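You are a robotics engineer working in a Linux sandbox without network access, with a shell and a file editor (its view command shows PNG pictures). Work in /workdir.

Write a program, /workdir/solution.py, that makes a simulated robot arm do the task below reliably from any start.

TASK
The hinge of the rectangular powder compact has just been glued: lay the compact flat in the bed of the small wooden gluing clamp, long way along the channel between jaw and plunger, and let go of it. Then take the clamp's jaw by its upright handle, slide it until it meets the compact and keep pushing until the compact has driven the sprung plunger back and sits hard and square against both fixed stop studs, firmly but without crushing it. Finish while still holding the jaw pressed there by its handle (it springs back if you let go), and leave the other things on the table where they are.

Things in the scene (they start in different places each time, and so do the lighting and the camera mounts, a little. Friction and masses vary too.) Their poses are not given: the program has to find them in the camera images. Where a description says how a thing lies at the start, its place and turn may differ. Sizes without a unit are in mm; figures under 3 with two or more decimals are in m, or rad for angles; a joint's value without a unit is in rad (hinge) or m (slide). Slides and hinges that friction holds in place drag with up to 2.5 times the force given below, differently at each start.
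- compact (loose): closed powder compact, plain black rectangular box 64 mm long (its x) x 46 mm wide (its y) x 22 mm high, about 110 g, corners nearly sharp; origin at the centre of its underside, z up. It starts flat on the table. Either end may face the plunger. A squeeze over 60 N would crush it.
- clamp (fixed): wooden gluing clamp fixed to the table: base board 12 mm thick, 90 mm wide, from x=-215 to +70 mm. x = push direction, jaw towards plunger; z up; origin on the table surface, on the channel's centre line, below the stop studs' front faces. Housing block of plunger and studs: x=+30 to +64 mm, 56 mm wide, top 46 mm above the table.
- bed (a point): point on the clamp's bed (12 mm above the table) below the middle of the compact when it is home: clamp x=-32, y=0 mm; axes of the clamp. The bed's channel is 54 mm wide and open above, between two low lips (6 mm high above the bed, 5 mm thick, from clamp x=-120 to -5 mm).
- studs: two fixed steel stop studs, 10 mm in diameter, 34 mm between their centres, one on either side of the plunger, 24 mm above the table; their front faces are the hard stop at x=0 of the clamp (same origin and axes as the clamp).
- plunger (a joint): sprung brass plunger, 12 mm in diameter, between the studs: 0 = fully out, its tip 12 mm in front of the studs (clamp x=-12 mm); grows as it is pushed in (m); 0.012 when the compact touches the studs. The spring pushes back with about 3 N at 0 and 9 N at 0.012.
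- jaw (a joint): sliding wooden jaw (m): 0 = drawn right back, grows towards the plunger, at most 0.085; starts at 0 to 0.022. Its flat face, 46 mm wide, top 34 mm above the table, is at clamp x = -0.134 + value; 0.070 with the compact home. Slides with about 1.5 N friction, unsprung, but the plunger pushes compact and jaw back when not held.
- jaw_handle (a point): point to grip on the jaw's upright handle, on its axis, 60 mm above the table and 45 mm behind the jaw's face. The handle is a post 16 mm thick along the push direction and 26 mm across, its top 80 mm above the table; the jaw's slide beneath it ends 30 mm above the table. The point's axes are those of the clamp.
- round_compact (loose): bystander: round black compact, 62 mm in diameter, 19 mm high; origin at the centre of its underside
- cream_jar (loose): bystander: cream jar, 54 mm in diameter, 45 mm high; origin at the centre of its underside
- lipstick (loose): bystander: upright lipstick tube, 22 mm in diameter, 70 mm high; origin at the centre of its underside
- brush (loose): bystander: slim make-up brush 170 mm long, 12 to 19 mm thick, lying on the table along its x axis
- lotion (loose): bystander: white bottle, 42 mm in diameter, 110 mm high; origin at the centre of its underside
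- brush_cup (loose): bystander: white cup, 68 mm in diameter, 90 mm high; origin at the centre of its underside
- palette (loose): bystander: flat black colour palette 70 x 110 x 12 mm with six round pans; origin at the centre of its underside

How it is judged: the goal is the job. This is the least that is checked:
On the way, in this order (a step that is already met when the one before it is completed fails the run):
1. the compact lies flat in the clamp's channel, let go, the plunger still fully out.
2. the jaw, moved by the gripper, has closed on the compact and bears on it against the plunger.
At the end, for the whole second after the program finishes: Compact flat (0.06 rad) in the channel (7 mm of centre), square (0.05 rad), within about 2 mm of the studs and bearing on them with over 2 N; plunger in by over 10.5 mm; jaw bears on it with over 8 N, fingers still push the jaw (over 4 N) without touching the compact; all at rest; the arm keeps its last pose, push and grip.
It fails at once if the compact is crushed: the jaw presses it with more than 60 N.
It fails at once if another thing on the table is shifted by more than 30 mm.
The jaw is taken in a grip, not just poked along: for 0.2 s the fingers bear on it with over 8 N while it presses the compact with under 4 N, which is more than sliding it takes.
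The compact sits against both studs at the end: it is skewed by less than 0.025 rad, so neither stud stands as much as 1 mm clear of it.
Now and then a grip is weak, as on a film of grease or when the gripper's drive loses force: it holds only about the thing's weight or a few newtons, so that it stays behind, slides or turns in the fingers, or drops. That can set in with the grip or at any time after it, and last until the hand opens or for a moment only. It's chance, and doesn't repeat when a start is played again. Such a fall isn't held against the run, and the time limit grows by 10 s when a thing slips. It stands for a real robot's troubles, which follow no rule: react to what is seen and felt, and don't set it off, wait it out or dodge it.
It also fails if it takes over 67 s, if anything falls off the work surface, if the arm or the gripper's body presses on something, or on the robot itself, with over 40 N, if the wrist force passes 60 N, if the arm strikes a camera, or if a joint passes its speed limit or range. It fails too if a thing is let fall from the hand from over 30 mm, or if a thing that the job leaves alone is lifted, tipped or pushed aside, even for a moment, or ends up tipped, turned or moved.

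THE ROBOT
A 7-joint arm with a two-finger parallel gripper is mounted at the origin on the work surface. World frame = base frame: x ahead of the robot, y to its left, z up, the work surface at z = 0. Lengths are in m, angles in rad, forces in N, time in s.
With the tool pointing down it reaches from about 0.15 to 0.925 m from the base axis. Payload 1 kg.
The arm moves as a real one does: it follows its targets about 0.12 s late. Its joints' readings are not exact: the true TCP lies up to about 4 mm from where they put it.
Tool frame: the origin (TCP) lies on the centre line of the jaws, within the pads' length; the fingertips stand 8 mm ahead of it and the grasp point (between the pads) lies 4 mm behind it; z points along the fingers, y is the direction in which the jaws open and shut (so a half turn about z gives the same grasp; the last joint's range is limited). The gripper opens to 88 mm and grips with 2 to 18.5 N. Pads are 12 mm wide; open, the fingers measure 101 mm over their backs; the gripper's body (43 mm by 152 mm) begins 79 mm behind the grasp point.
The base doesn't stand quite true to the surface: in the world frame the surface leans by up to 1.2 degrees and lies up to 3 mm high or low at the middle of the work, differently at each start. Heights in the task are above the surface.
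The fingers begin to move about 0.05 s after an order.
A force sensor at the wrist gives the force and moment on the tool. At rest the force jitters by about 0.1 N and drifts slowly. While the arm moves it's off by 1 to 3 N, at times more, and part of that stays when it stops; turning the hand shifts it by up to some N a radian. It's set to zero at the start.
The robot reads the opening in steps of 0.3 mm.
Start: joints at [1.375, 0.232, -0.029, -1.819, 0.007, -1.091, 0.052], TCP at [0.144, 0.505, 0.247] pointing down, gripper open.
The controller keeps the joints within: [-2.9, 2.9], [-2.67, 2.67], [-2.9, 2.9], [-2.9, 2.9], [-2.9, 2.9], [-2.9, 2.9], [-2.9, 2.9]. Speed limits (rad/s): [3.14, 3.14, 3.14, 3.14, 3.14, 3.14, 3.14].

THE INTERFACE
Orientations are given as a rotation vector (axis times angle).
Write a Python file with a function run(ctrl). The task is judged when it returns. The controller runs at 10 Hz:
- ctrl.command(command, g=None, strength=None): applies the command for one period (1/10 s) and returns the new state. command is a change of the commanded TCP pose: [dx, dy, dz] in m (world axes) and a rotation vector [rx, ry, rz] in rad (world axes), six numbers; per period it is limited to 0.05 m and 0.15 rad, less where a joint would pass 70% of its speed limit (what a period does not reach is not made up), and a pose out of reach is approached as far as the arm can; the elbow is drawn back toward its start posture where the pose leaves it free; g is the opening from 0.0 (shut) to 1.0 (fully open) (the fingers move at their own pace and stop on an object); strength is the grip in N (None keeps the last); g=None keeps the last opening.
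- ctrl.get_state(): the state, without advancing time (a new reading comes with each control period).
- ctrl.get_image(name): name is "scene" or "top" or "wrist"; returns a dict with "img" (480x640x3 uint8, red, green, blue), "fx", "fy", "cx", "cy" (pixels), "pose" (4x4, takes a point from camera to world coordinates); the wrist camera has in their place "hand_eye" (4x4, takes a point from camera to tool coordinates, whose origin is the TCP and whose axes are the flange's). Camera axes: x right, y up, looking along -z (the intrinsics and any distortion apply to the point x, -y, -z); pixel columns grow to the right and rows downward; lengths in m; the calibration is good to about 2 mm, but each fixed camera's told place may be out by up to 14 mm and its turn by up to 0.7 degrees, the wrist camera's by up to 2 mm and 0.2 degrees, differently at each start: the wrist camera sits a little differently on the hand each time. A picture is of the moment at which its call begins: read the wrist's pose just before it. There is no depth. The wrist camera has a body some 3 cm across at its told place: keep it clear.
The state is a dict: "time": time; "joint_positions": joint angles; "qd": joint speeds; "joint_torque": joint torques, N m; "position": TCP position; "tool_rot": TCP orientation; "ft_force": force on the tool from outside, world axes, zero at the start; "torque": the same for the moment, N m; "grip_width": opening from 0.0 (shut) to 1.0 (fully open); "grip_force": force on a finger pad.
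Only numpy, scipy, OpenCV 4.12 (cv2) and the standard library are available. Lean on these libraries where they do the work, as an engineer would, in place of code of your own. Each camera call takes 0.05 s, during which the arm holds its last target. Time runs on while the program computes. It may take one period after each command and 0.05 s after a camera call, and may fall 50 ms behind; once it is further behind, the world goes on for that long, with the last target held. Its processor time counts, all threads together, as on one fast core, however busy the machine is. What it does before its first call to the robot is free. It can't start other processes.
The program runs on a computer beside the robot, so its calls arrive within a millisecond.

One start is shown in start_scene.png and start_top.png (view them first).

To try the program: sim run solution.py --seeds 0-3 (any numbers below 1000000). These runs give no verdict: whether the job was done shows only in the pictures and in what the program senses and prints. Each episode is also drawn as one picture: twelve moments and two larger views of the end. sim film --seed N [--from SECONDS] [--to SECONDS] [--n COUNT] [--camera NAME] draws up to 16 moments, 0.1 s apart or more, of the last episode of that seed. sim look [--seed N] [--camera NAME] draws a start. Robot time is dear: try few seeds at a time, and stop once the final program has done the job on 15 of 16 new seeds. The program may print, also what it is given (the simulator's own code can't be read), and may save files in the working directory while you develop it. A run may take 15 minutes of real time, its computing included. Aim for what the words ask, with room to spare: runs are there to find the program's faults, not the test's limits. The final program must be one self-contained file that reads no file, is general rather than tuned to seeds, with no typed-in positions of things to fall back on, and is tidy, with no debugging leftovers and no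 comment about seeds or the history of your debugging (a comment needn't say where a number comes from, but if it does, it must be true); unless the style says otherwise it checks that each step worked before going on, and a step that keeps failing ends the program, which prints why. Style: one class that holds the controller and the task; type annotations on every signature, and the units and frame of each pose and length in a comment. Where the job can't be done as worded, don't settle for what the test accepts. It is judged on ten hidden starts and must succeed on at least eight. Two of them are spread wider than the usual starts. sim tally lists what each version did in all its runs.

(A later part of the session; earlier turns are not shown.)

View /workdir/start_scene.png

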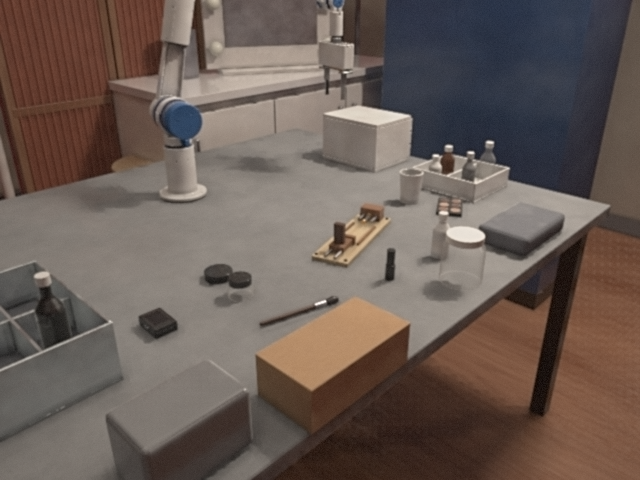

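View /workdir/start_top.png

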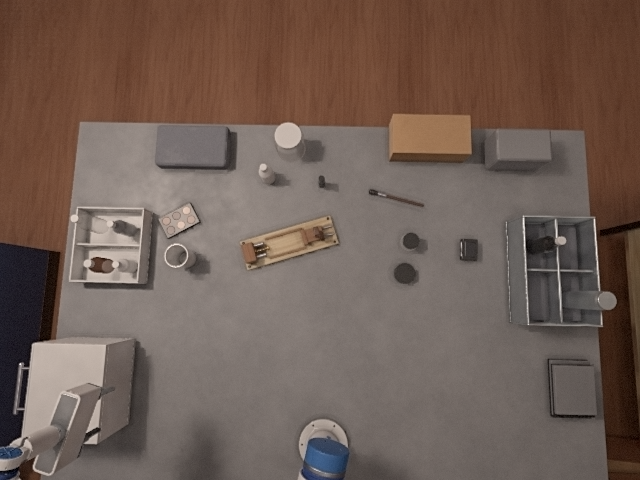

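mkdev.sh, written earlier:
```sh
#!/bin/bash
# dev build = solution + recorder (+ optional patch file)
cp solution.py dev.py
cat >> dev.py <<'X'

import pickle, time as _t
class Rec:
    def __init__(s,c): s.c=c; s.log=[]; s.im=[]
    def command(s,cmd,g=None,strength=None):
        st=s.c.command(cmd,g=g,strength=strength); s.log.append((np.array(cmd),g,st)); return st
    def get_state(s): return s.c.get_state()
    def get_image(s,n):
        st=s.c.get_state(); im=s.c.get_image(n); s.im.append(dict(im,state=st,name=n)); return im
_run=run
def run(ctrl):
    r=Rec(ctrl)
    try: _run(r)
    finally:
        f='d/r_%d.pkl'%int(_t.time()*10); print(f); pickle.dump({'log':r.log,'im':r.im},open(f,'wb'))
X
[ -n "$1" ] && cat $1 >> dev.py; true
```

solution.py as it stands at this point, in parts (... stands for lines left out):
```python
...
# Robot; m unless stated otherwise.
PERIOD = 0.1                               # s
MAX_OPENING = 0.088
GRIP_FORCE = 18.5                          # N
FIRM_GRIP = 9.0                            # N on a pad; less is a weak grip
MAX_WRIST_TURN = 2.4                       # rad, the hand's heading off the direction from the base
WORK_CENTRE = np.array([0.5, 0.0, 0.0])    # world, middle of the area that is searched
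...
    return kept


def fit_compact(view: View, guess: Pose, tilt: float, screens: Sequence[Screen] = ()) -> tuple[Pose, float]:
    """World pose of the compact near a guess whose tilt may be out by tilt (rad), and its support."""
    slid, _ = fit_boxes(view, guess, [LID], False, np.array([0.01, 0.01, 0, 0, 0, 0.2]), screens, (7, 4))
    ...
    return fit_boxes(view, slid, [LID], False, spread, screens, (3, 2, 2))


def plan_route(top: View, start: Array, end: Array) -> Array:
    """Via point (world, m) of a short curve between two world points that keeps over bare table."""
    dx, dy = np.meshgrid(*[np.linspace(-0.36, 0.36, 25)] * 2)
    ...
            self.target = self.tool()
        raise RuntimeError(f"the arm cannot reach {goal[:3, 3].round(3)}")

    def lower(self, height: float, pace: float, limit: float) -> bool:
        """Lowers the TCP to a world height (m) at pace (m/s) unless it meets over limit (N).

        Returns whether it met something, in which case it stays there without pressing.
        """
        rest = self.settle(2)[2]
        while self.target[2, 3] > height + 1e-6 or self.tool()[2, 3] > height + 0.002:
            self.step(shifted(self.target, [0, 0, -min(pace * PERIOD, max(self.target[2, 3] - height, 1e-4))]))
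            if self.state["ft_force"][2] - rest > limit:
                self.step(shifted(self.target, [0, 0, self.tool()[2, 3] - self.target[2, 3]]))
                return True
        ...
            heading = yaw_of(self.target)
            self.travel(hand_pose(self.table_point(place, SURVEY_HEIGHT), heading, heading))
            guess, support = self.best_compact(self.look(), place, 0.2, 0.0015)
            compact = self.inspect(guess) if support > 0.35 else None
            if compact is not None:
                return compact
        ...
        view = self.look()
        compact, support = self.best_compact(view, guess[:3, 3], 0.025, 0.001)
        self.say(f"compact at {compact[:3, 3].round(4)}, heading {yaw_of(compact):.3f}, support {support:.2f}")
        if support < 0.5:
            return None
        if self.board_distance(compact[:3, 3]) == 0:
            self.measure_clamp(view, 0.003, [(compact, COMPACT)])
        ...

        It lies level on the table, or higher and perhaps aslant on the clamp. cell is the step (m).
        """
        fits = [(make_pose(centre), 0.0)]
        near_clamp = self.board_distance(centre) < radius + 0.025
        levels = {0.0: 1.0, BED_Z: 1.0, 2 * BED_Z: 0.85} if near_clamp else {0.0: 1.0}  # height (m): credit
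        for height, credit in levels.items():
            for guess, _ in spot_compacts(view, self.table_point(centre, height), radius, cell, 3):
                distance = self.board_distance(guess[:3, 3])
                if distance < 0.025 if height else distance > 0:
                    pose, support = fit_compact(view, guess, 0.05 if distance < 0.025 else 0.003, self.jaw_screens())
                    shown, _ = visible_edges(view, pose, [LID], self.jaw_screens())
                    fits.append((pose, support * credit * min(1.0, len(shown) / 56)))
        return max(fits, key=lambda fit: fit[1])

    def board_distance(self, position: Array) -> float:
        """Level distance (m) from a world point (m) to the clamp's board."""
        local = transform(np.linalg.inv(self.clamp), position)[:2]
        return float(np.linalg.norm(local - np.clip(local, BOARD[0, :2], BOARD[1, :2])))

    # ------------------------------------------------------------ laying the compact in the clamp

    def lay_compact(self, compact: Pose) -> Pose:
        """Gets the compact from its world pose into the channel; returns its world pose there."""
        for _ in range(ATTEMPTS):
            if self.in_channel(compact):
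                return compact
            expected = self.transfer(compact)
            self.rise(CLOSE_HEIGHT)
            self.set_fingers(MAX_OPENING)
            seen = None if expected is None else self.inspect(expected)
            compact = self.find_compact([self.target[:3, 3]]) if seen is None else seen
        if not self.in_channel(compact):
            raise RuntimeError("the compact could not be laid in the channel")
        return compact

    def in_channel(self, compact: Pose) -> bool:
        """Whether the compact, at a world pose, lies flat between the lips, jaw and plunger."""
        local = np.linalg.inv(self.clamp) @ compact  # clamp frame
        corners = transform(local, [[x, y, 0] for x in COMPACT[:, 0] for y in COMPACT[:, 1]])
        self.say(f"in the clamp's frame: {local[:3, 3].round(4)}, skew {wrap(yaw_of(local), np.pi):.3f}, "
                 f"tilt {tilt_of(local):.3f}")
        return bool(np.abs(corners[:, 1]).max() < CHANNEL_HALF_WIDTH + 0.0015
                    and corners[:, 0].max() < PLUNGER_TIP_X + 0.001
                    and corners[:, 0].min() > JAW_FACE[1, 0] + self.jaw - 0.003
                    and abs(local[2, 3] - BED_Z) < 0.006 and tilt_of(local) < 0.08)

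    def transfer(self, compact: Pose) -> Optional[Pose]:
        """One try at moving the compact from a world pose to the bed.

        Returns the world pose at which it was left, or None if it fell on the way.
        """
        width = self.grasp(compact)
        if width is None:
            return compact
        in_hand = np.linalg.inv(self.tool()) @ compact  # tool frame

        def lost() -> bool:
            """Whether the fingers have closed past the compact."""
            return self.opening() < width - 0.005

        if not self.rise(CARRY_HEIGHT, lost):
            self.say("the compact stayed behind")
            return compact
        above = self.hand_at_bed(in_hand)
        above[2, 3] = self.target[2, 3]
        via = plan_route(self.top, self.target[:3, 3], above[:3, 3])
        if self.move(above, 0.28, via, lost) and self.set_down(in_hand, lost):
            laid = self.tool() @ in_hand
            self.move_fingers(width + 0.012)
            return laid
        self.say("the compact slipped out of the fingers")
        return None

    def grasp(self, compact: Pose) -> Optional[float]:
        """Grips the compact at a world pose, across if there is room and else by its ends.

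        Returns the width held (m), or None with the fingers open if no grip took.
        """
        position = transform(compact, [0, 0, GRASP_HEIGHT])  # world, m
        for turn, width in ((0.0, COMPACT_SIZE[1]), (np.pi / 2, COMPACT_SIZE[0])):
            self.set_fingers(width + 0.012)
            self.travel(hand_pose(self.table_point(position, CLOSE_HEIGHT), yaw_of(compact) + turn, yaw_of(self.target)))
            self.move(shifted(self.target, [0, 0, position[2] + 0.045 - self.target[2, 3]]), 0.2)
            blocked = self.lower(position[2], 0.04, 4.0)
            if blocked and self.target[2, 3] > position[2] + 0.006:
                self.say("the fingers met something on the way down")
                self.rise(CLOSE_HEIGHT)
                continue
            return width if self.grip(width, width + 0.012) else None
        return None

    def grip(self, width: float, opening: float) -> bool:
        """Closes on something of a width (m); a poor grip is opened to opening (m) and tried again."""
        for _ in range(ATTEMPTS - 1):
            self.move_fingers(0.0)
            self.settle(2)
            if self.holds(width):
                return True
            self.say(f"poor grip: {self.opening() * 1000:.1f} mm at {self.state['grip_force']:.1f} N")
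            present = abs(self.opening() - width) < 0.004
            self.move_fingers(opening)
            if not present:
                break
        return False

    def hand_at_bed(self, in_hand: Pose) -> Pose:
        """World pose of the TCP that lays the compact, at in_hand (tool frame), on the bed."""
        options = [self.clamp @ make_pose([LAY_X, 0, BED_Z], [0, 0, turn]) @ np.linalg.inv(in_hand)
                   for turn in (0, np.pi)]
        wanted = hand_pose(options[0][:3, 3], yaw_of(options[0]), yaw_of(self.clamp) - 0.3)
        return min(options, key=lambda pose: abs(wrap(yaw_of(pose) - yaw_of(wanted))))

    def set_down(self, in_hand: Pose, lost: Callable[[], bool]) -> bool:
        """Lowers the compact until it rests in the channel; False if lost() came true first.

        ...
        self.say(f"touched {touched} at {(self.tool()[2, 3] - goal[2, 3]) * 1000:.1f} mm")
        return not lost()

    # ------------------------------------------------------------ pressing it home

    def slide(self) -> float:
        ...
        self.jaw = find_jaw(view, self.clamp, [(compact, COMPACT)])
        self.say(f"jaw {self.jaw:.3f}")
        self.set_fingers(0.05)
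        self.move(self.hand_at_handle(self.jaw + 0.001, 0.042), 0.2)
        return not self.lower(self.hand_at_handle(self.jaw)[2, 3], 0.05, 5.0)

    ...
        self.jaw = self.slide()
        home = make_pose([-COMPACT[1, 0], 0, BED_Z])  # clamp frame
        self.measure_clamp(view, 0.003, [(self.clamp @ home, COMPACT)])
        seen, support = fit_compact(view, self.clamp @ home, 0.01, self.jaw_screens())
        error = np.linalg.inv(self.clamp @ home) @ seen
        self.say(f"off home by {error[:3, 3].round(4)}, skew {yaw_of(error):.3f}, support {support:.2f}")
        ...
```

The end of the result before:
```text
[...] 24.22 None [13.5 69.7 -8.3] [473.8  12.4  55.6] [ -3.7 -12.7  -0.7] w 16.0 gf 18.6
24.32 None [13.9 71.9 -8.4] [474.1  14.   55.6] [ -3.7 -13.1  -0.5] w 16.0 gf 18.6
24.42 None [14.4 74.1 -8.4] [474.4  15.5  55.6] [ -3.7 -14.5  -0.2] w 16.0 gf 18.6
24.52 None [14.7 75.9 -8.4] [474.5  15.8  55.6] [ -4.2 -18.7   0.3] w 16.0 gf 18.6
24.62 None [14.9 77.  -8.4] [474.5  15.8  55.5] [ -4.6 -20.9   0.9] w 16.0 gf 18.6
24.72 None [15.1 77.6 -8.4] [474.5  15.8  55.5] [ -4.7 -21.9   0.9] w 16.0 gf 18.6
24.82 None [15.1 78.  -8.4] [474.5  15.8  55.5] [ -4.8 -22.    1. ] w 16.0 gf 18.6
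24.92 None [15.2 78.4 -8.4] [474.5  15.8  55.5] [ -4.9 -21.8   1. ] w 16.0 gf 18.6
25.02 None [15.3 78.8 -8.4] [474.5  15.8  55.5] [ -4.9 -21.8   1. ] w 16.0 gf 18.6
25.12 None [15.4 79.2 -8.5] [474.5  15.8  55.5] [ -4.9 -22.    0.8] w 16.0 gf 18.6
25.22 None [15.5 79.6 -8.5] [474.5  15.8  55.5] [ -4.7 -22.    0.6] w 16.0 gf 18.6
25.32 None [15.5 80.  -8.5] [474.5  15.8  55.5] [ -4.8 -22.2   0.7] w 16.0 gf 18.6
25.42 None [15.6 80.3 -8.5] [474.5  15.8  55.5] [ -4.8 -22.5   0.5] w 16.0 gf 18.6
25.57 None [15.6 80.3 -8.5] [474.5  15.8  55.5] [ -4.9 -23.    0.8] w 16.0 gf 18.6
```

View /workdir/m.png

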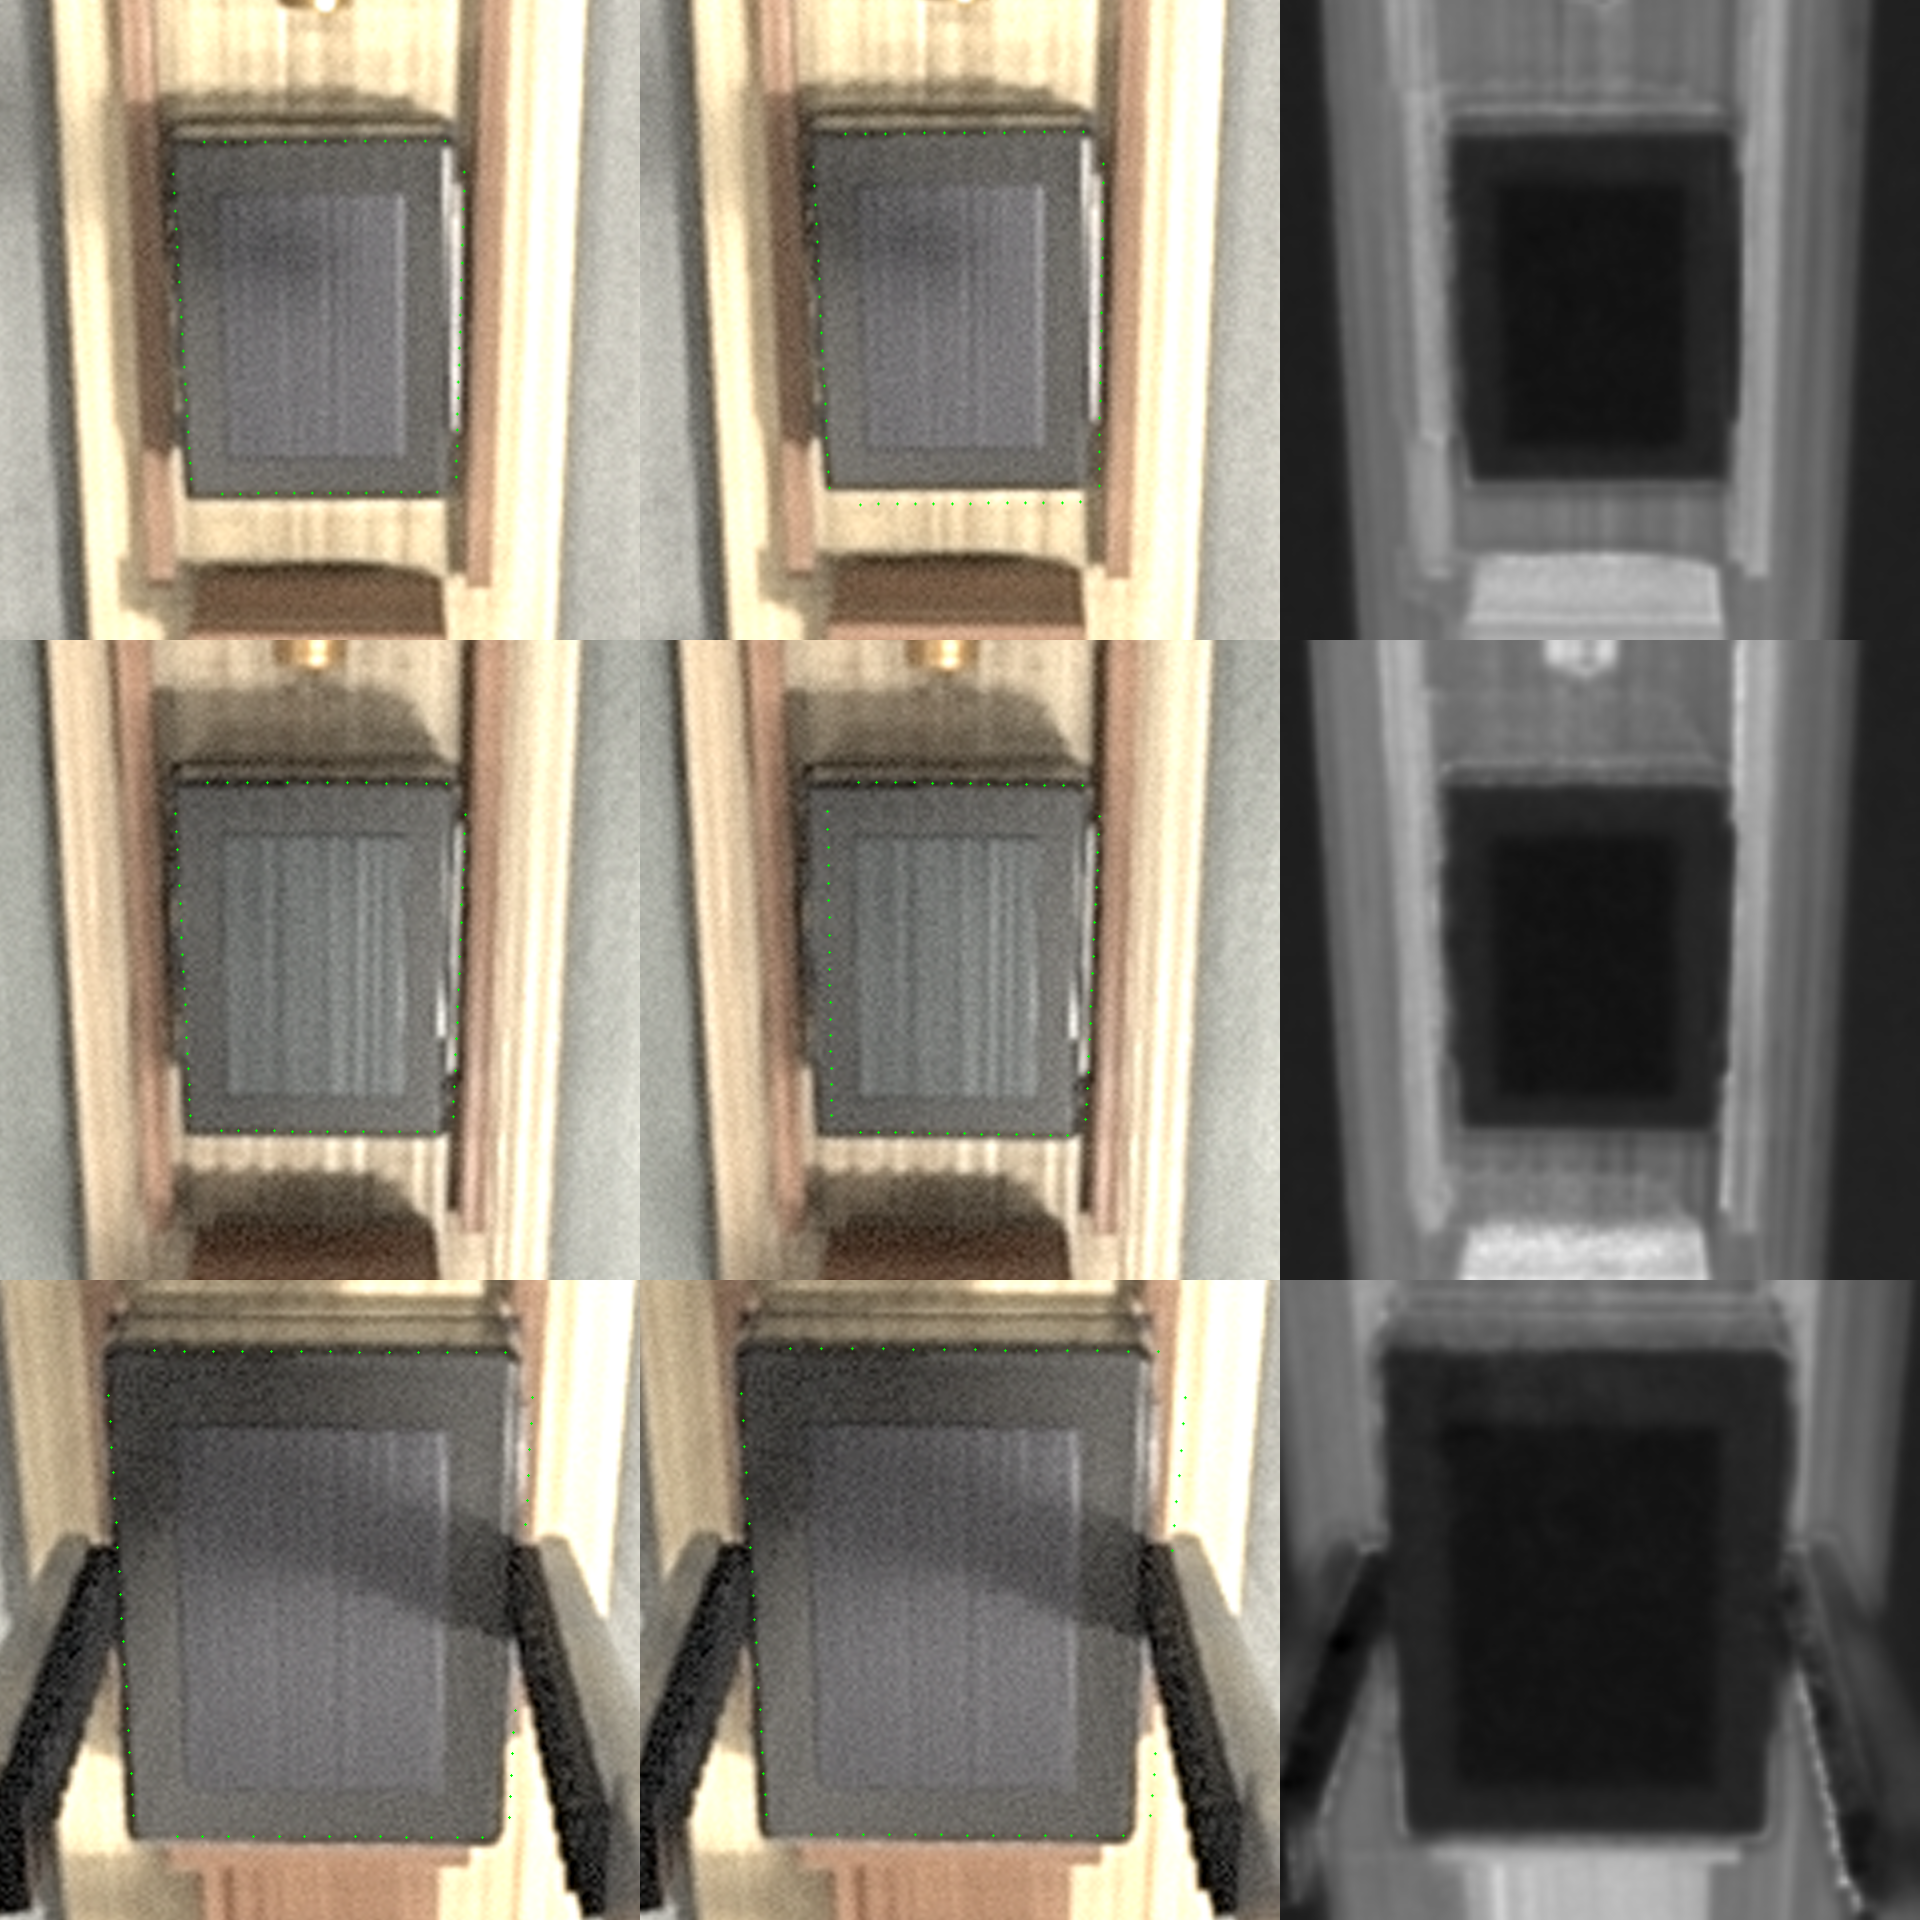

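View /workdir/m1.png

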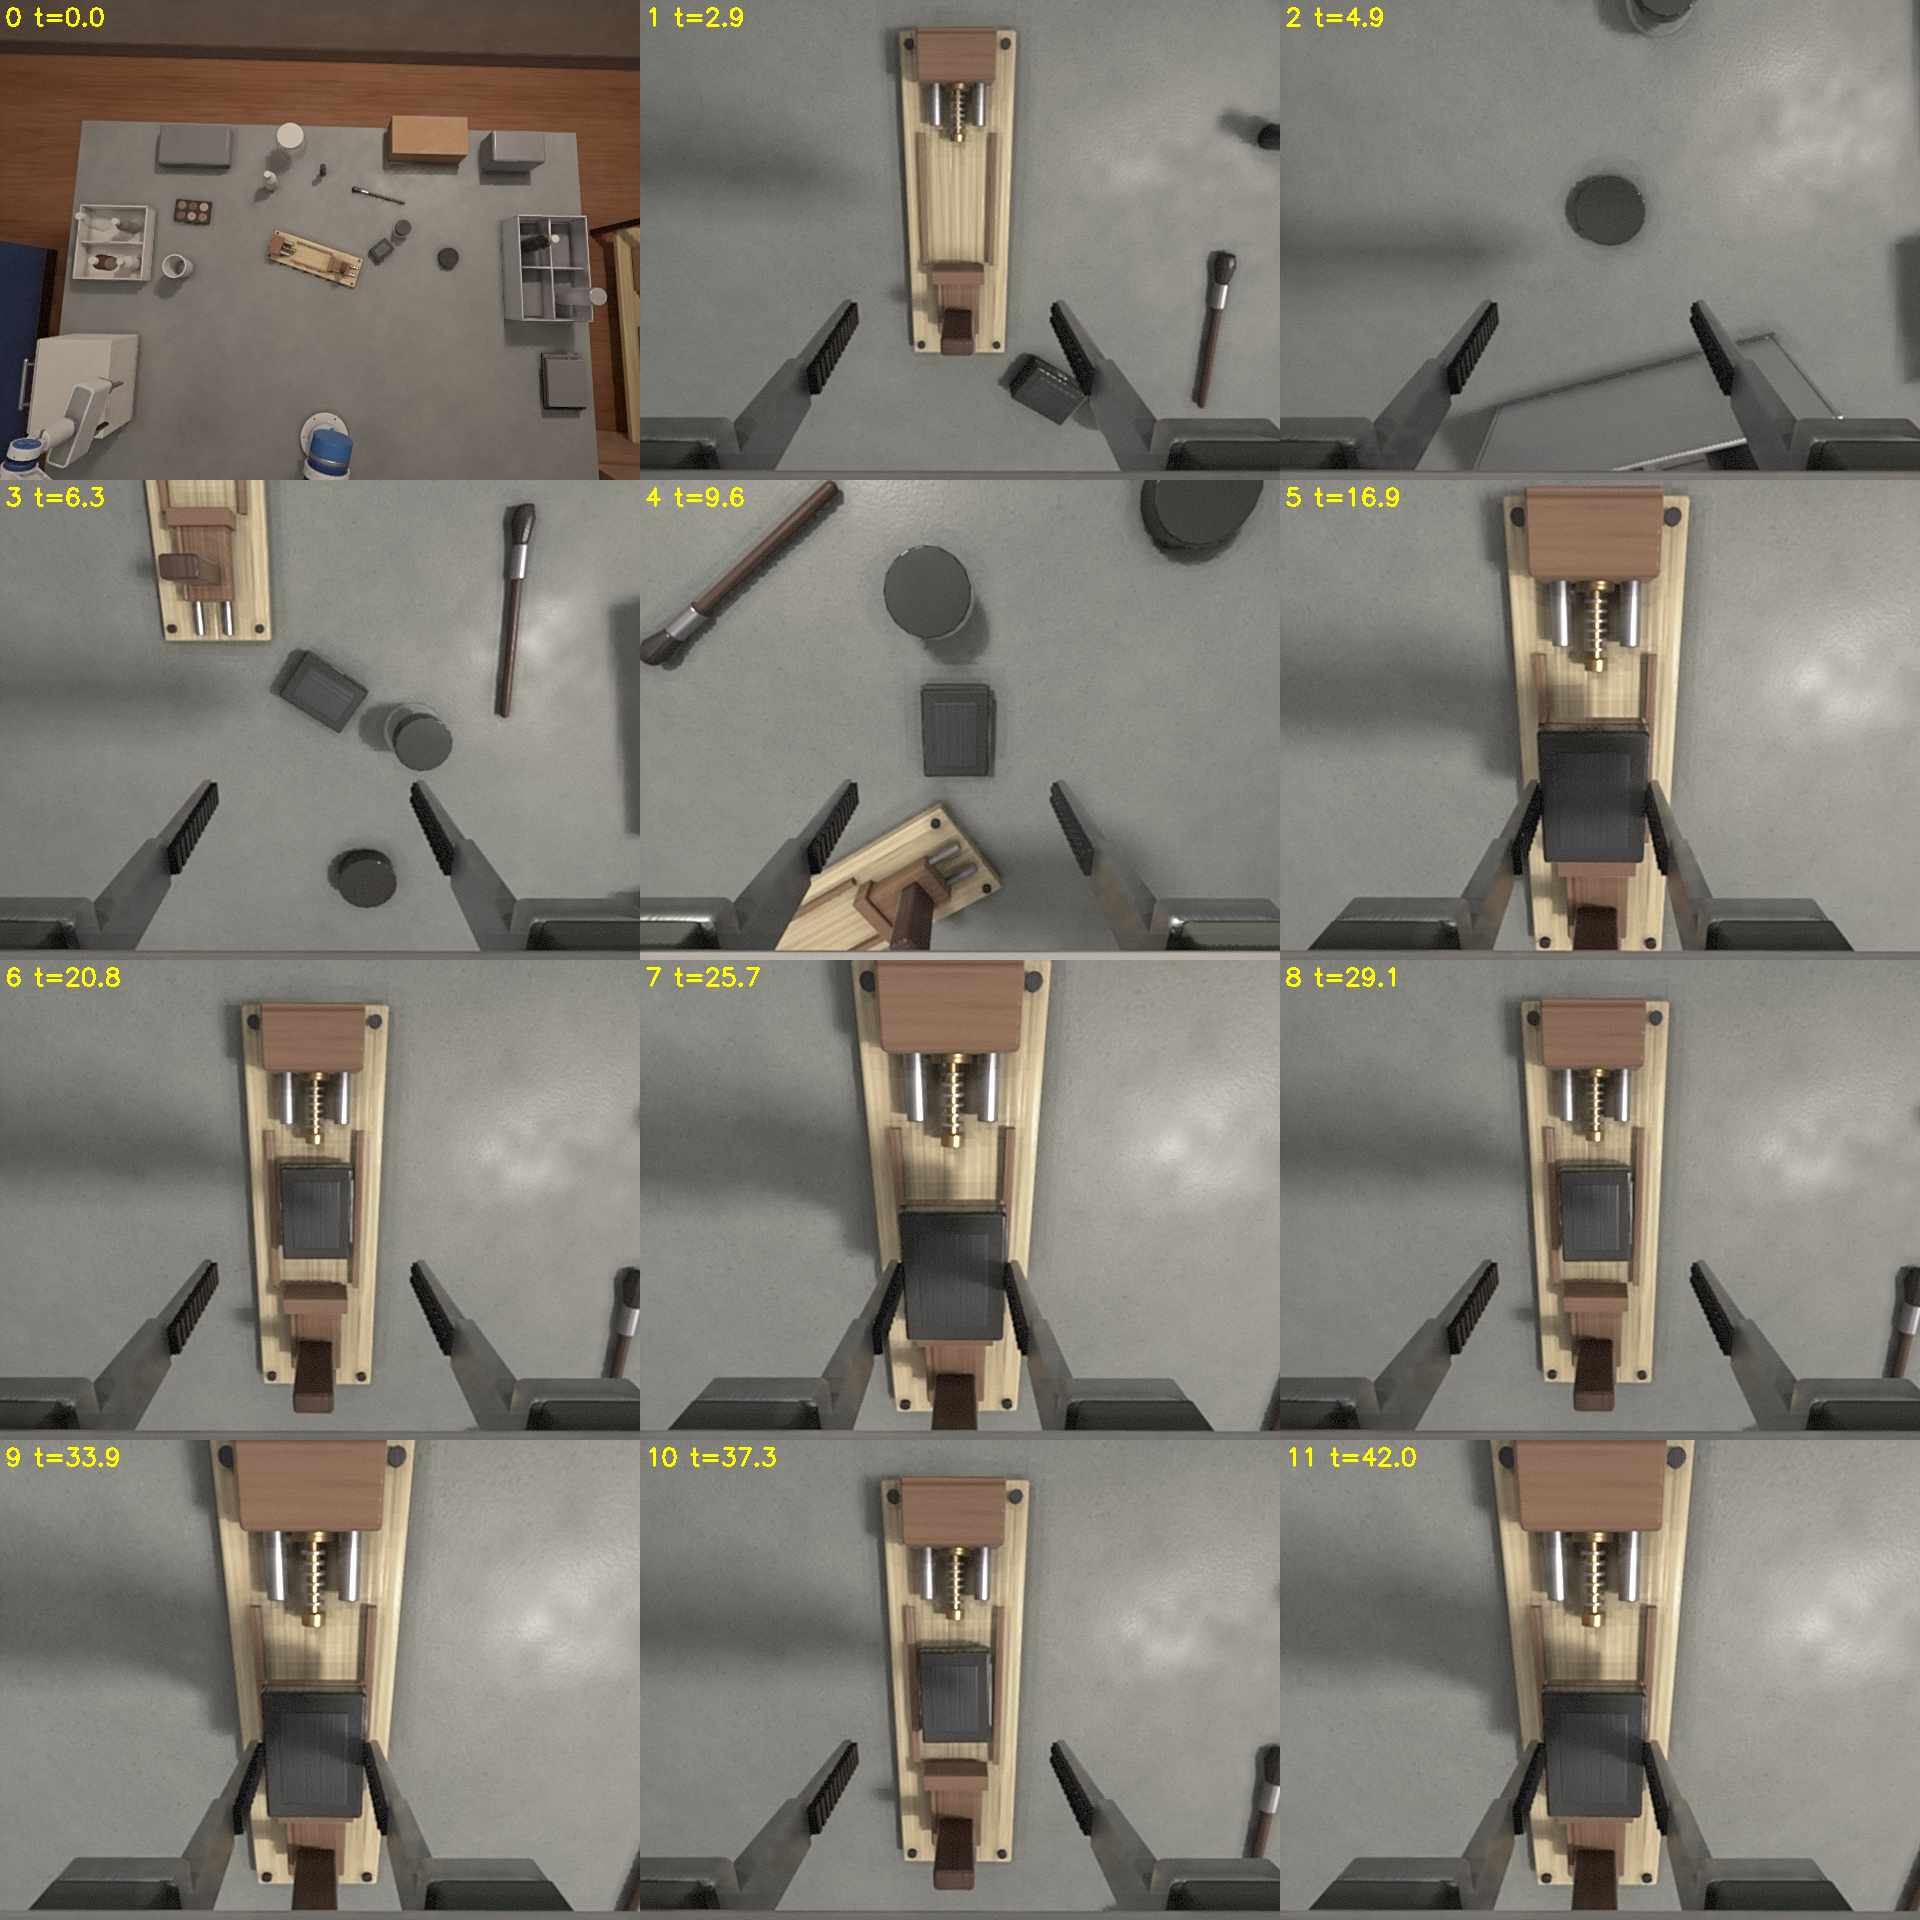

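```bash
cd /workdir; python3 - <<'E'
s=open('solution.py').read()
def rep(a,b):
    global s
    assert a in s,a
    s=s.replace(a,b)
a=s.index('def fit_compact'); b=s.index('def plan_route')
s=s[:a]+'''def fit_compact(view: View, guess: Pose, rise: float, tilt: float = 0.0,
                screens: Sequence[Screen] = ()) -> tuple[Pose, float]:
    """World pose of the compact near a guess (world), and its support.

    rise (m) and tilt (rad) say how freely its height and its lean may change.
    """
    slid, _ = fit_boxes(view, guess, [LID], False, np.array([0.01, 0.01, 0, 0, 0, 0.2]), screens, (7, 4))
    spread = np.array([0.005, 0.005, rise, tilt, tilt, 0.1])
    return fit_boxes(view, slid, [LID], False, spread, screens, (3, 2, 2))


'''+s[b:]
a=s.index('        fits = [(make_pose(centre), 0.0)]'); b=s.index('    def board_distance')
s=s[:a]+'''        fits = [(make_pose(centre), 0.0)]
        screens = self.jaw_screens()
        near_clamp = self.board_distance(centre) < radius + 0.03
        for height in (0.0, BED_Z, 2 * BED_Z) if near_clamp else (0.0,):
            for guess, _ in spot_compacts(view, self.table_point(centre, height), radius, cell, 3):
                distance = self.board_distance(guess[:3, 3])
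                rests = []  # freedom of height (m) and of lean (rad), and how credible that is
                if height == 0 and distance > 0.02:
                    rests.append((0.002, 0.0, 1.0))
                if height == BED_Z and distance == 0:
                    rests.append((0.0005, 0.0, 1.0))
                if distance < 0.03:
                    rests.append((0.003, 0.1, 0.7))
                for rise, tilt, credit in rests:
                    pose, support = fit_compact(view, guess, rise, tilt, screens)
                    shown, _ = visible_edges(view, pose, [LID], screens)
                    fits.append((pose, support * credit * min(1.0, len(shown) / 56)))
        return max(fits, key=lambda fit: fit[1])

'''+s[b:]
rep("if support < 0.5:\n            return None","if support < 0.45:\n            return None")
rep("if support > 0.35 else None","if support > 0.33 else None")
a=s.index('    def lay_compact'); b=s.index('    def grip(')
s=s[:a]+'''    def lay_compact(self, compact: Pose) -> Pose:
        """Gets the compact from its world pose into the channel; returns its world pose there."""
        for _ in range(ATTEMPTS + 1):
            laid = self.transfer(compact)
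            self.rise(CLOSE_HEIGHT)
            self.set_fingers(MAX_OPENING)
            seen = None if laid is None else self.inspect(laid)
            if seen is not None and self.in_channel(seen):
                self.say("the compact lies in the channel")
                return seen
            compact = self.find_compact([self.target[:3, 3]]) if seen is None else seen
        raise RuntimeError("the compact could not be laid in the channel")

    def in_channel(self, compact: Pose) -> bool:
        """Whether the compact, at a world pose, lies on the bed clear of the lips, jaw and plunger."""
        local = np.linalg.inv(self.clamp) @ compact  # clamp frame
        corners = transform(local, [[x, y, 0] for x in COMPACT[:, 0] for y in COMPACT[:, 1]])
        self.say(f"in the clamp's frame: {local[:3, 3].round(4)}, skew {wrap(yaw_of(local), np.pi):.3f}, "
                 f"tilt {tilt_of(local):.3f}")
        return bool(np.abs(corners[:, 1]).max() < CHANNEL_HALF_WIDTH
                    and JAW_FACE[1, 0] + self.jaw < corners[:, 0].min() and corners[:, 0].max() < PLUNGER_TIP_X
                    and abs(local[2, 3] - BED_Z) < 0.01)

    def transfer(self, compact: Pose) -> Optional[Pose]:
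        """One try at moving the compact from a world pose to the bed; ends with the hand empty.

        Returns the world pose at which it was laid on the bed, or None if it did not get there.
        """
        in_hand = self.grasp(compact)  # tool frame
        if in_hand is None:
            return None
        width = self.opening()

        def lost() -> bool:
            """Whether the fingers have closed past the compact."""
            return self.opening() < width - 0.005

        def failing() -> bool:
            """Whether the grip is gone, or has weakened where the compact can be put down."""
            return lost() or (not self.holds(width) and self.over_bare_table())

        lifted = self.rise(CARRY_HEIGHT, lambda: not self.holds(width))
        if lifted:
            above = self.hand_at_bed(in_hand)
            above[2, 3] = self.target[2, 3]
            if self.move(above, 0.28, plan_route(self.top, self.target[:3, 3], above[:3, 3]), failing):
                laid = self.set_down(in_hand, lost)
                if laid is not None:
                    self.move_fingers(width + FINGER_ROOM)
                    return laid
        if not lost():
            self.say("the grip on the compact has weakened; putting it down")
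            floor = self.clamp[2, 3] if lifted else compact[2, 3]  # world, m
            if self.move(shifted(self.target, [0, 0, min(floor + 0.045 - self.target[2, 3], 0)]), 0.25, stop=lost):
                self.lower(floor, 0.025, 2.5, lost)
        if lost():
            self.say("the compact has slipped out of the fingers")
        else:
            self.move_fingers(width + FINGER_ROOM)
        return None

    def over_bare_table(self) -> bool:
        """Whether the top camera saw nothing on the table within a hand's room below the TCP."""
        return bool(plan_view(self.top, "bare", make_pose(self.table_point(self.target[:3, 3])), 0.06, 0.005).min() > 0.5)

    def grasp(self, compact: Pose) -> Optional[Pose]:
        """Grips the compact at a world pose, across if there is room and else by its ends.

        Returns its pose in the tool frame, or None with the fingers open if no grip took.
        """
        position = transform(compact, [0, 0, GRASP_HEIGHT])  # world, m
        on_table = self.board_distance(position) > 0.04
        for turn, width in ((0.0, COMPACT_SIZE[1]), (np.pi / 2, COMPACT_SIZE[0])):
            self.set_fingers(width + FINGER_ROOM)
            self.travel(hand_pose(self.table_point(position, CLOSE_HEIGHT), yaw_of(compact) + turn, yaw_of(self.target)))
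            self.move(shifted(self.target, [0, 0, position[2] + 0.045 - self.target[2, 3]]), 0.2)
            if self.lower(position[2], 0.04, 3.0) and self.target[2, 3] > position[2] + 0.005:
                self.say("the fingers met something on the way down")
                self.rise(CLOSE_HEIGHT)
                continue
            if on_table and self.lower(position[2] - 0.025, 0.015, 2.0):
                self.say(f"table {(self.target[2, 3] - FINGERTIP - compact[2, 3]) * 1000:.1f} mm above the seen one")
                self.move(shifted(self.target, [0, 0, GRASP_HEIGHT - FINGERTIP]))
                self.settle(1)
            if not self.grip(width, width + FINGER_ROOM):
                return None
            return POINTING_DOWN @ make_pose([0, 0, -GRASP_HEIGHT], [0, 0, turn])
        return None

'''+s[b:]
a=s.index('    def set_down'); b=s.index('    # ------------------------------------------------------------ pressing')
s=s[:a]+'''    def set_down(self, in_hand: Pose, lost: Callable[[], bool]) -> Optional[Pose]:
        """Lowers the compact, gripped at in_hand (tool frame), until it rests in the channel.

        Returns its world pose there, or None if lost() came true first.
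        """
        if not self.move(shifted(self.hand_at_bed(in_hand), [0, 0, 0.035]), 0.2, stop=lost):
            return None
        self.settle()
        view = self.look()
        in_hand = self.measure_in_hand(view, in_hand)
        self.measure_clamp(view, 0.003, [(self.tool() @ in_hand, COMPACT)])
        goal = self.hand_at_bed(in_hand)
        if self.move(shifted(goal, [0, 0, 0.016]), 0.1, stop=lost):
            self.lower(goal[2, 3] - 0.012, 0.015, 2.5, lost)
            self.say(f"touched at {(self.tool()[2, 3] - goal[2, 3]) * 1000:.1f} mm")
        return None if lost() else self.clamp @ make_pose([LAY_X, 0, BED_Z])

    def measure_in_hand(self, view: View, gripped: Pose) -> Pose:
        """The compact's pose (tool frame) as seen, allowing for it to have swung from where gripped.

        Seeing it and the clamp with the same camera cancels that camera's mounting error.
        """
        fits = [(gripped, 0.5)]
        for swing in (0.0, -0.2, 0.2, -0.4, 0.4):  # rad, about the line between the pads
            pose, support = fit_compact(view, self.tool() @ make_pose(np.zeros(3), [0, swing, 0]) @ gripped, 0.002)
            fits.append((np.linalg.inv(self.tool()) @ pose, support * (0.75 if swing else 1.0)))
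        in_hand, support = max(fits, key=lambda fit: fit[1])
        error = np.linalg.inv(gripped) @ in_hand
        self.say(f"in hand: {error[:3, 3].round(4)} {Rotation.from_matrix(error[:3, :3]).as_rotvec().round(3)}, support {[round(f[1], 2) for f in fits]}")
        return in_hand

'''+s[b:]
rep('''def lower(self, height: float, pace: float, limit: float) -> bool:''','''def lower(self, height: float, pace: float, limit: float, stop: Callable[[], bool] = lambda: False) -> bool:''')
rep('''        while self.target[2, 3] > height + 1e-6 or self.tool()[2, 3] > height + 0.002:
            self.step(shifted(self.target, [0, 0, -min(pace * PERIOD, max(self.target[2, 3] - height, 1e-4))]))
''','''        for _ in range(int(max(self.target[2, 3] - height, 0) / (pace * PERIOD)) + 2):
            if stop():
                break
            self.step(shifted(self.target, [0, 0, np.clip(height - self.target[2, 3], -pace * PERIOD, 0)]))
''')
rep("in which case it stays there without pressing.","in which case it stays there without pressing.\n        It gives up when stop() comes true.")
rep("FIRM_GRIP = 9.0 ","FIRM_GRIP = 14.0")
rep("GRIP_FORCE = 18.5 ","FINGERTIP = 0.008                          # ahead of the TCP\nFINGER_ROOM = 0.012                        # how much wider than the compact the fingers open\nGRIP_FORCE = 18.5 ")
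rep("self.jaw + 0.001, 0.042","self.jaw, 0.042")
rep("fit_compact(view, self.clamp @ home, 0.01, self.jaw_screens())","fit_compact(view, self.clamp @ home, 0.0005, 0.0, self.jaw_screens())")
open('solution.py','w').write(s)
E
./mkdev.sh; sim run dev.py --seeds 23,39,20,45
```

```text
seed 23: ran (33.1 s, 0.75 s of it while the program computed)
  peaks (forces smoothed over 0.04 s; joint_speed as a share of its limit): {'wrist_N': 23.87, 'joint_speed': 0.35}
  printed:
    [  2.9 s] clamp at [0.5442 0.1113 0.0042], heading 1.250, jaw 0.014
    [  9.6 s] compact at [ 0.5512 -0.1605  0.0042], heading 2.245, support 1.00
    [ 13.2 s] table 0.6 mm above the seen one
    [ 18.3 s] in hand: [ 0.0002 -0.     -0.0005] [ 0.    -0.    -0.004], support [0.5, 0.97, 0.46, 0.5, 0.37, 0.32]
    [ 20.6 s] touched at -2.5 mm
    [ 22.3 s] compact at [0.5268 0.0576 0.0148], heading 1.259, support 0.79
    [ 22.3 s] in the clamp's frame: [-0.0566 -0.0008  0.0112], skew 0.010, tilt 0.010
    [ 22.3 s] the compact lies in the channel
    [ 24.9 s] jaw 0.015
    [ 31.6 s] pushing with 23.7 N at slide 0.0701
    [ 31.6 s] off home by [ 0.0014 -0.0017  0.0001], skew -0.002, support 0.95
    [ 31.8 s] the compact is held against the studs
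    d/r_17992178903.pkl
seed 39: ran (32.55 s, 0.65 s of it while the program computed)
  peaks (forces smoothed over 0.04 s; joint_speed as a share of its limit): {'wrist_N': 23.6, 'joint_speed': 0.35}
  printed:
    [  2.5 s] clamp at [0.5568 0.2776 0.005 ], heading 1.406, jaw 0.012
    [  7.9 s] compact at [ 0.6678 -0.265  -0.0013], heading 2.112, support 1.00
    [ 11.8 s] table 0.4 mm above the seen one
    [ 17.8 s] in hand: [-0.0001 -0.0007 -0.0023] [-0.    -0.    -0.008], support [0.5, 0.93, 0.46, 0.58, 0.39, 0.38]
    [ 19.8 s] touched at 0.3 mm
    [ 21.5 s] compact at [0.5472 0.217  0.0162], heading 1.438, support 0.57
    [ 21.5 s] in the clamp's frame: [-0.0606 -0.0004  0.0125], skew 0.033, tilt 0.019
    [ 21.5 s] the compact lies in the channel
    [ 24.1 s] jaw 0.013
    [ 31.1 s] pushing with 23.2 N at slide 0.0706
    [ 31.1 s] off home by [ 0.0013 -0.0018 -0.0002], skew -0.002, support 1.00
    [ 31.2 s] the compact is held against the studs
    d/r_17992178912.pkl
seed 20: ran (34.09 s, 0.69 s of it while the program computed)
  peaks (forces smoothed over 0.04 s; joint_speed as a share of its limit): {'wrist_N': 22.08, 'joint_speed': 0.42}
  printed:
    [  2.5 s] clamp at [ 0.4886  0.2058 -0.0014], heading 1.578, jaw 0.008
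    [  7.2 s] compact at [ 0.4741 -0.3658 -0.0011], heading 2.909, support 0.27
    [ 10.1 s] compact at [ 0.5651 -0.3123  0.0008], heading 1.652, support 1.00
    [ 13.5 s] table 4.6 mm above the seen one
    [ 19.8 s] in hand: [0.0016 0.0003 0.0008] [ 0.     0.    -0.015], support [0.5, 0.89, 0.41, 0.61, 0.36, 0.36]
    [ 21.9 s] touched at -1.0 mm
    [ 23.6 s] compact at [0.487  0.1483 0.0095], heading 1.598, support 0.69
    [ 23.6 s] in the clamp's frame: [-0.058   0.0018  0.0115], skew 0.020, tilt 0.017
    [ 23.6 s] the compact lies in the channel
    [ 26.2 s] jaw 0.009
    [ 32.6 s] pushing with 21.2 N at slide 0.0697
    [ 32.6 s] off home by [ 0.0028 -0.0014  0.0006], skew -0.008, support 0.89
    [ 32.8 s] the compact is held against the studs
    d/r_17992178933.pkl
seed 45: ran (34.11 s, 0.76 s of it while the program computed)
  peaks (forces smoothed over 0.04 s; joint_speed as a share of its limit): {'wrist_N': 22.26, 'joint_speed': 0.39}
  printed:
    [  2.9 s] clamp at [0.5453 0.1645 0.0018], heading 1.809, jaw 0.010
    [ 10.0 s] compact at [ 5.206e-01 -1.208e-01  2.000e-04], heading 2.017, support 1.00
    [ 13.6 s] table 2.5 mm above the seen one
    [ 19.7 s] in hand: [ 0.0005  0.0002 -0.0022] [-0.    -0.    -0.001], support [0.5, 0.97, 0.45, 0.61, 0.43, 0.36]
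    [ 21.7 s] touched at -0.9 mm
    [ 23.4 s] compact at [0.5602 0.1047 0.0125], heading 1.816, support 1.00
    [ 23.4 s] in the clamp's frame: [-0.0611 -0.001   0.0115], skew 0.008, tilt 0.003
    [ 23.4 s] the compact lies in the channel
    [ 26.0 s] jaw 0.012
    [ 32.7 s] pushing with 21.3 N at slide 0.0700
    [ 32.7 s] off home by [ 0.0028 -0.001   0.0008], skew -0.001, support 0.94
    [ 32.8 s] the compact is held against the studs
    d/r_17992178916.pkl
seed 20 drawn, picture: /workdir/pics/film_15_20.png
seed 23 drawn, picture: /workdir/pics/film_15_23.png
seed 39 drawn, picture: /workdir/pics/film_15_39.png
seed 45 drawn, picture: /workdir/pics/film_15_45.png
4 run
```

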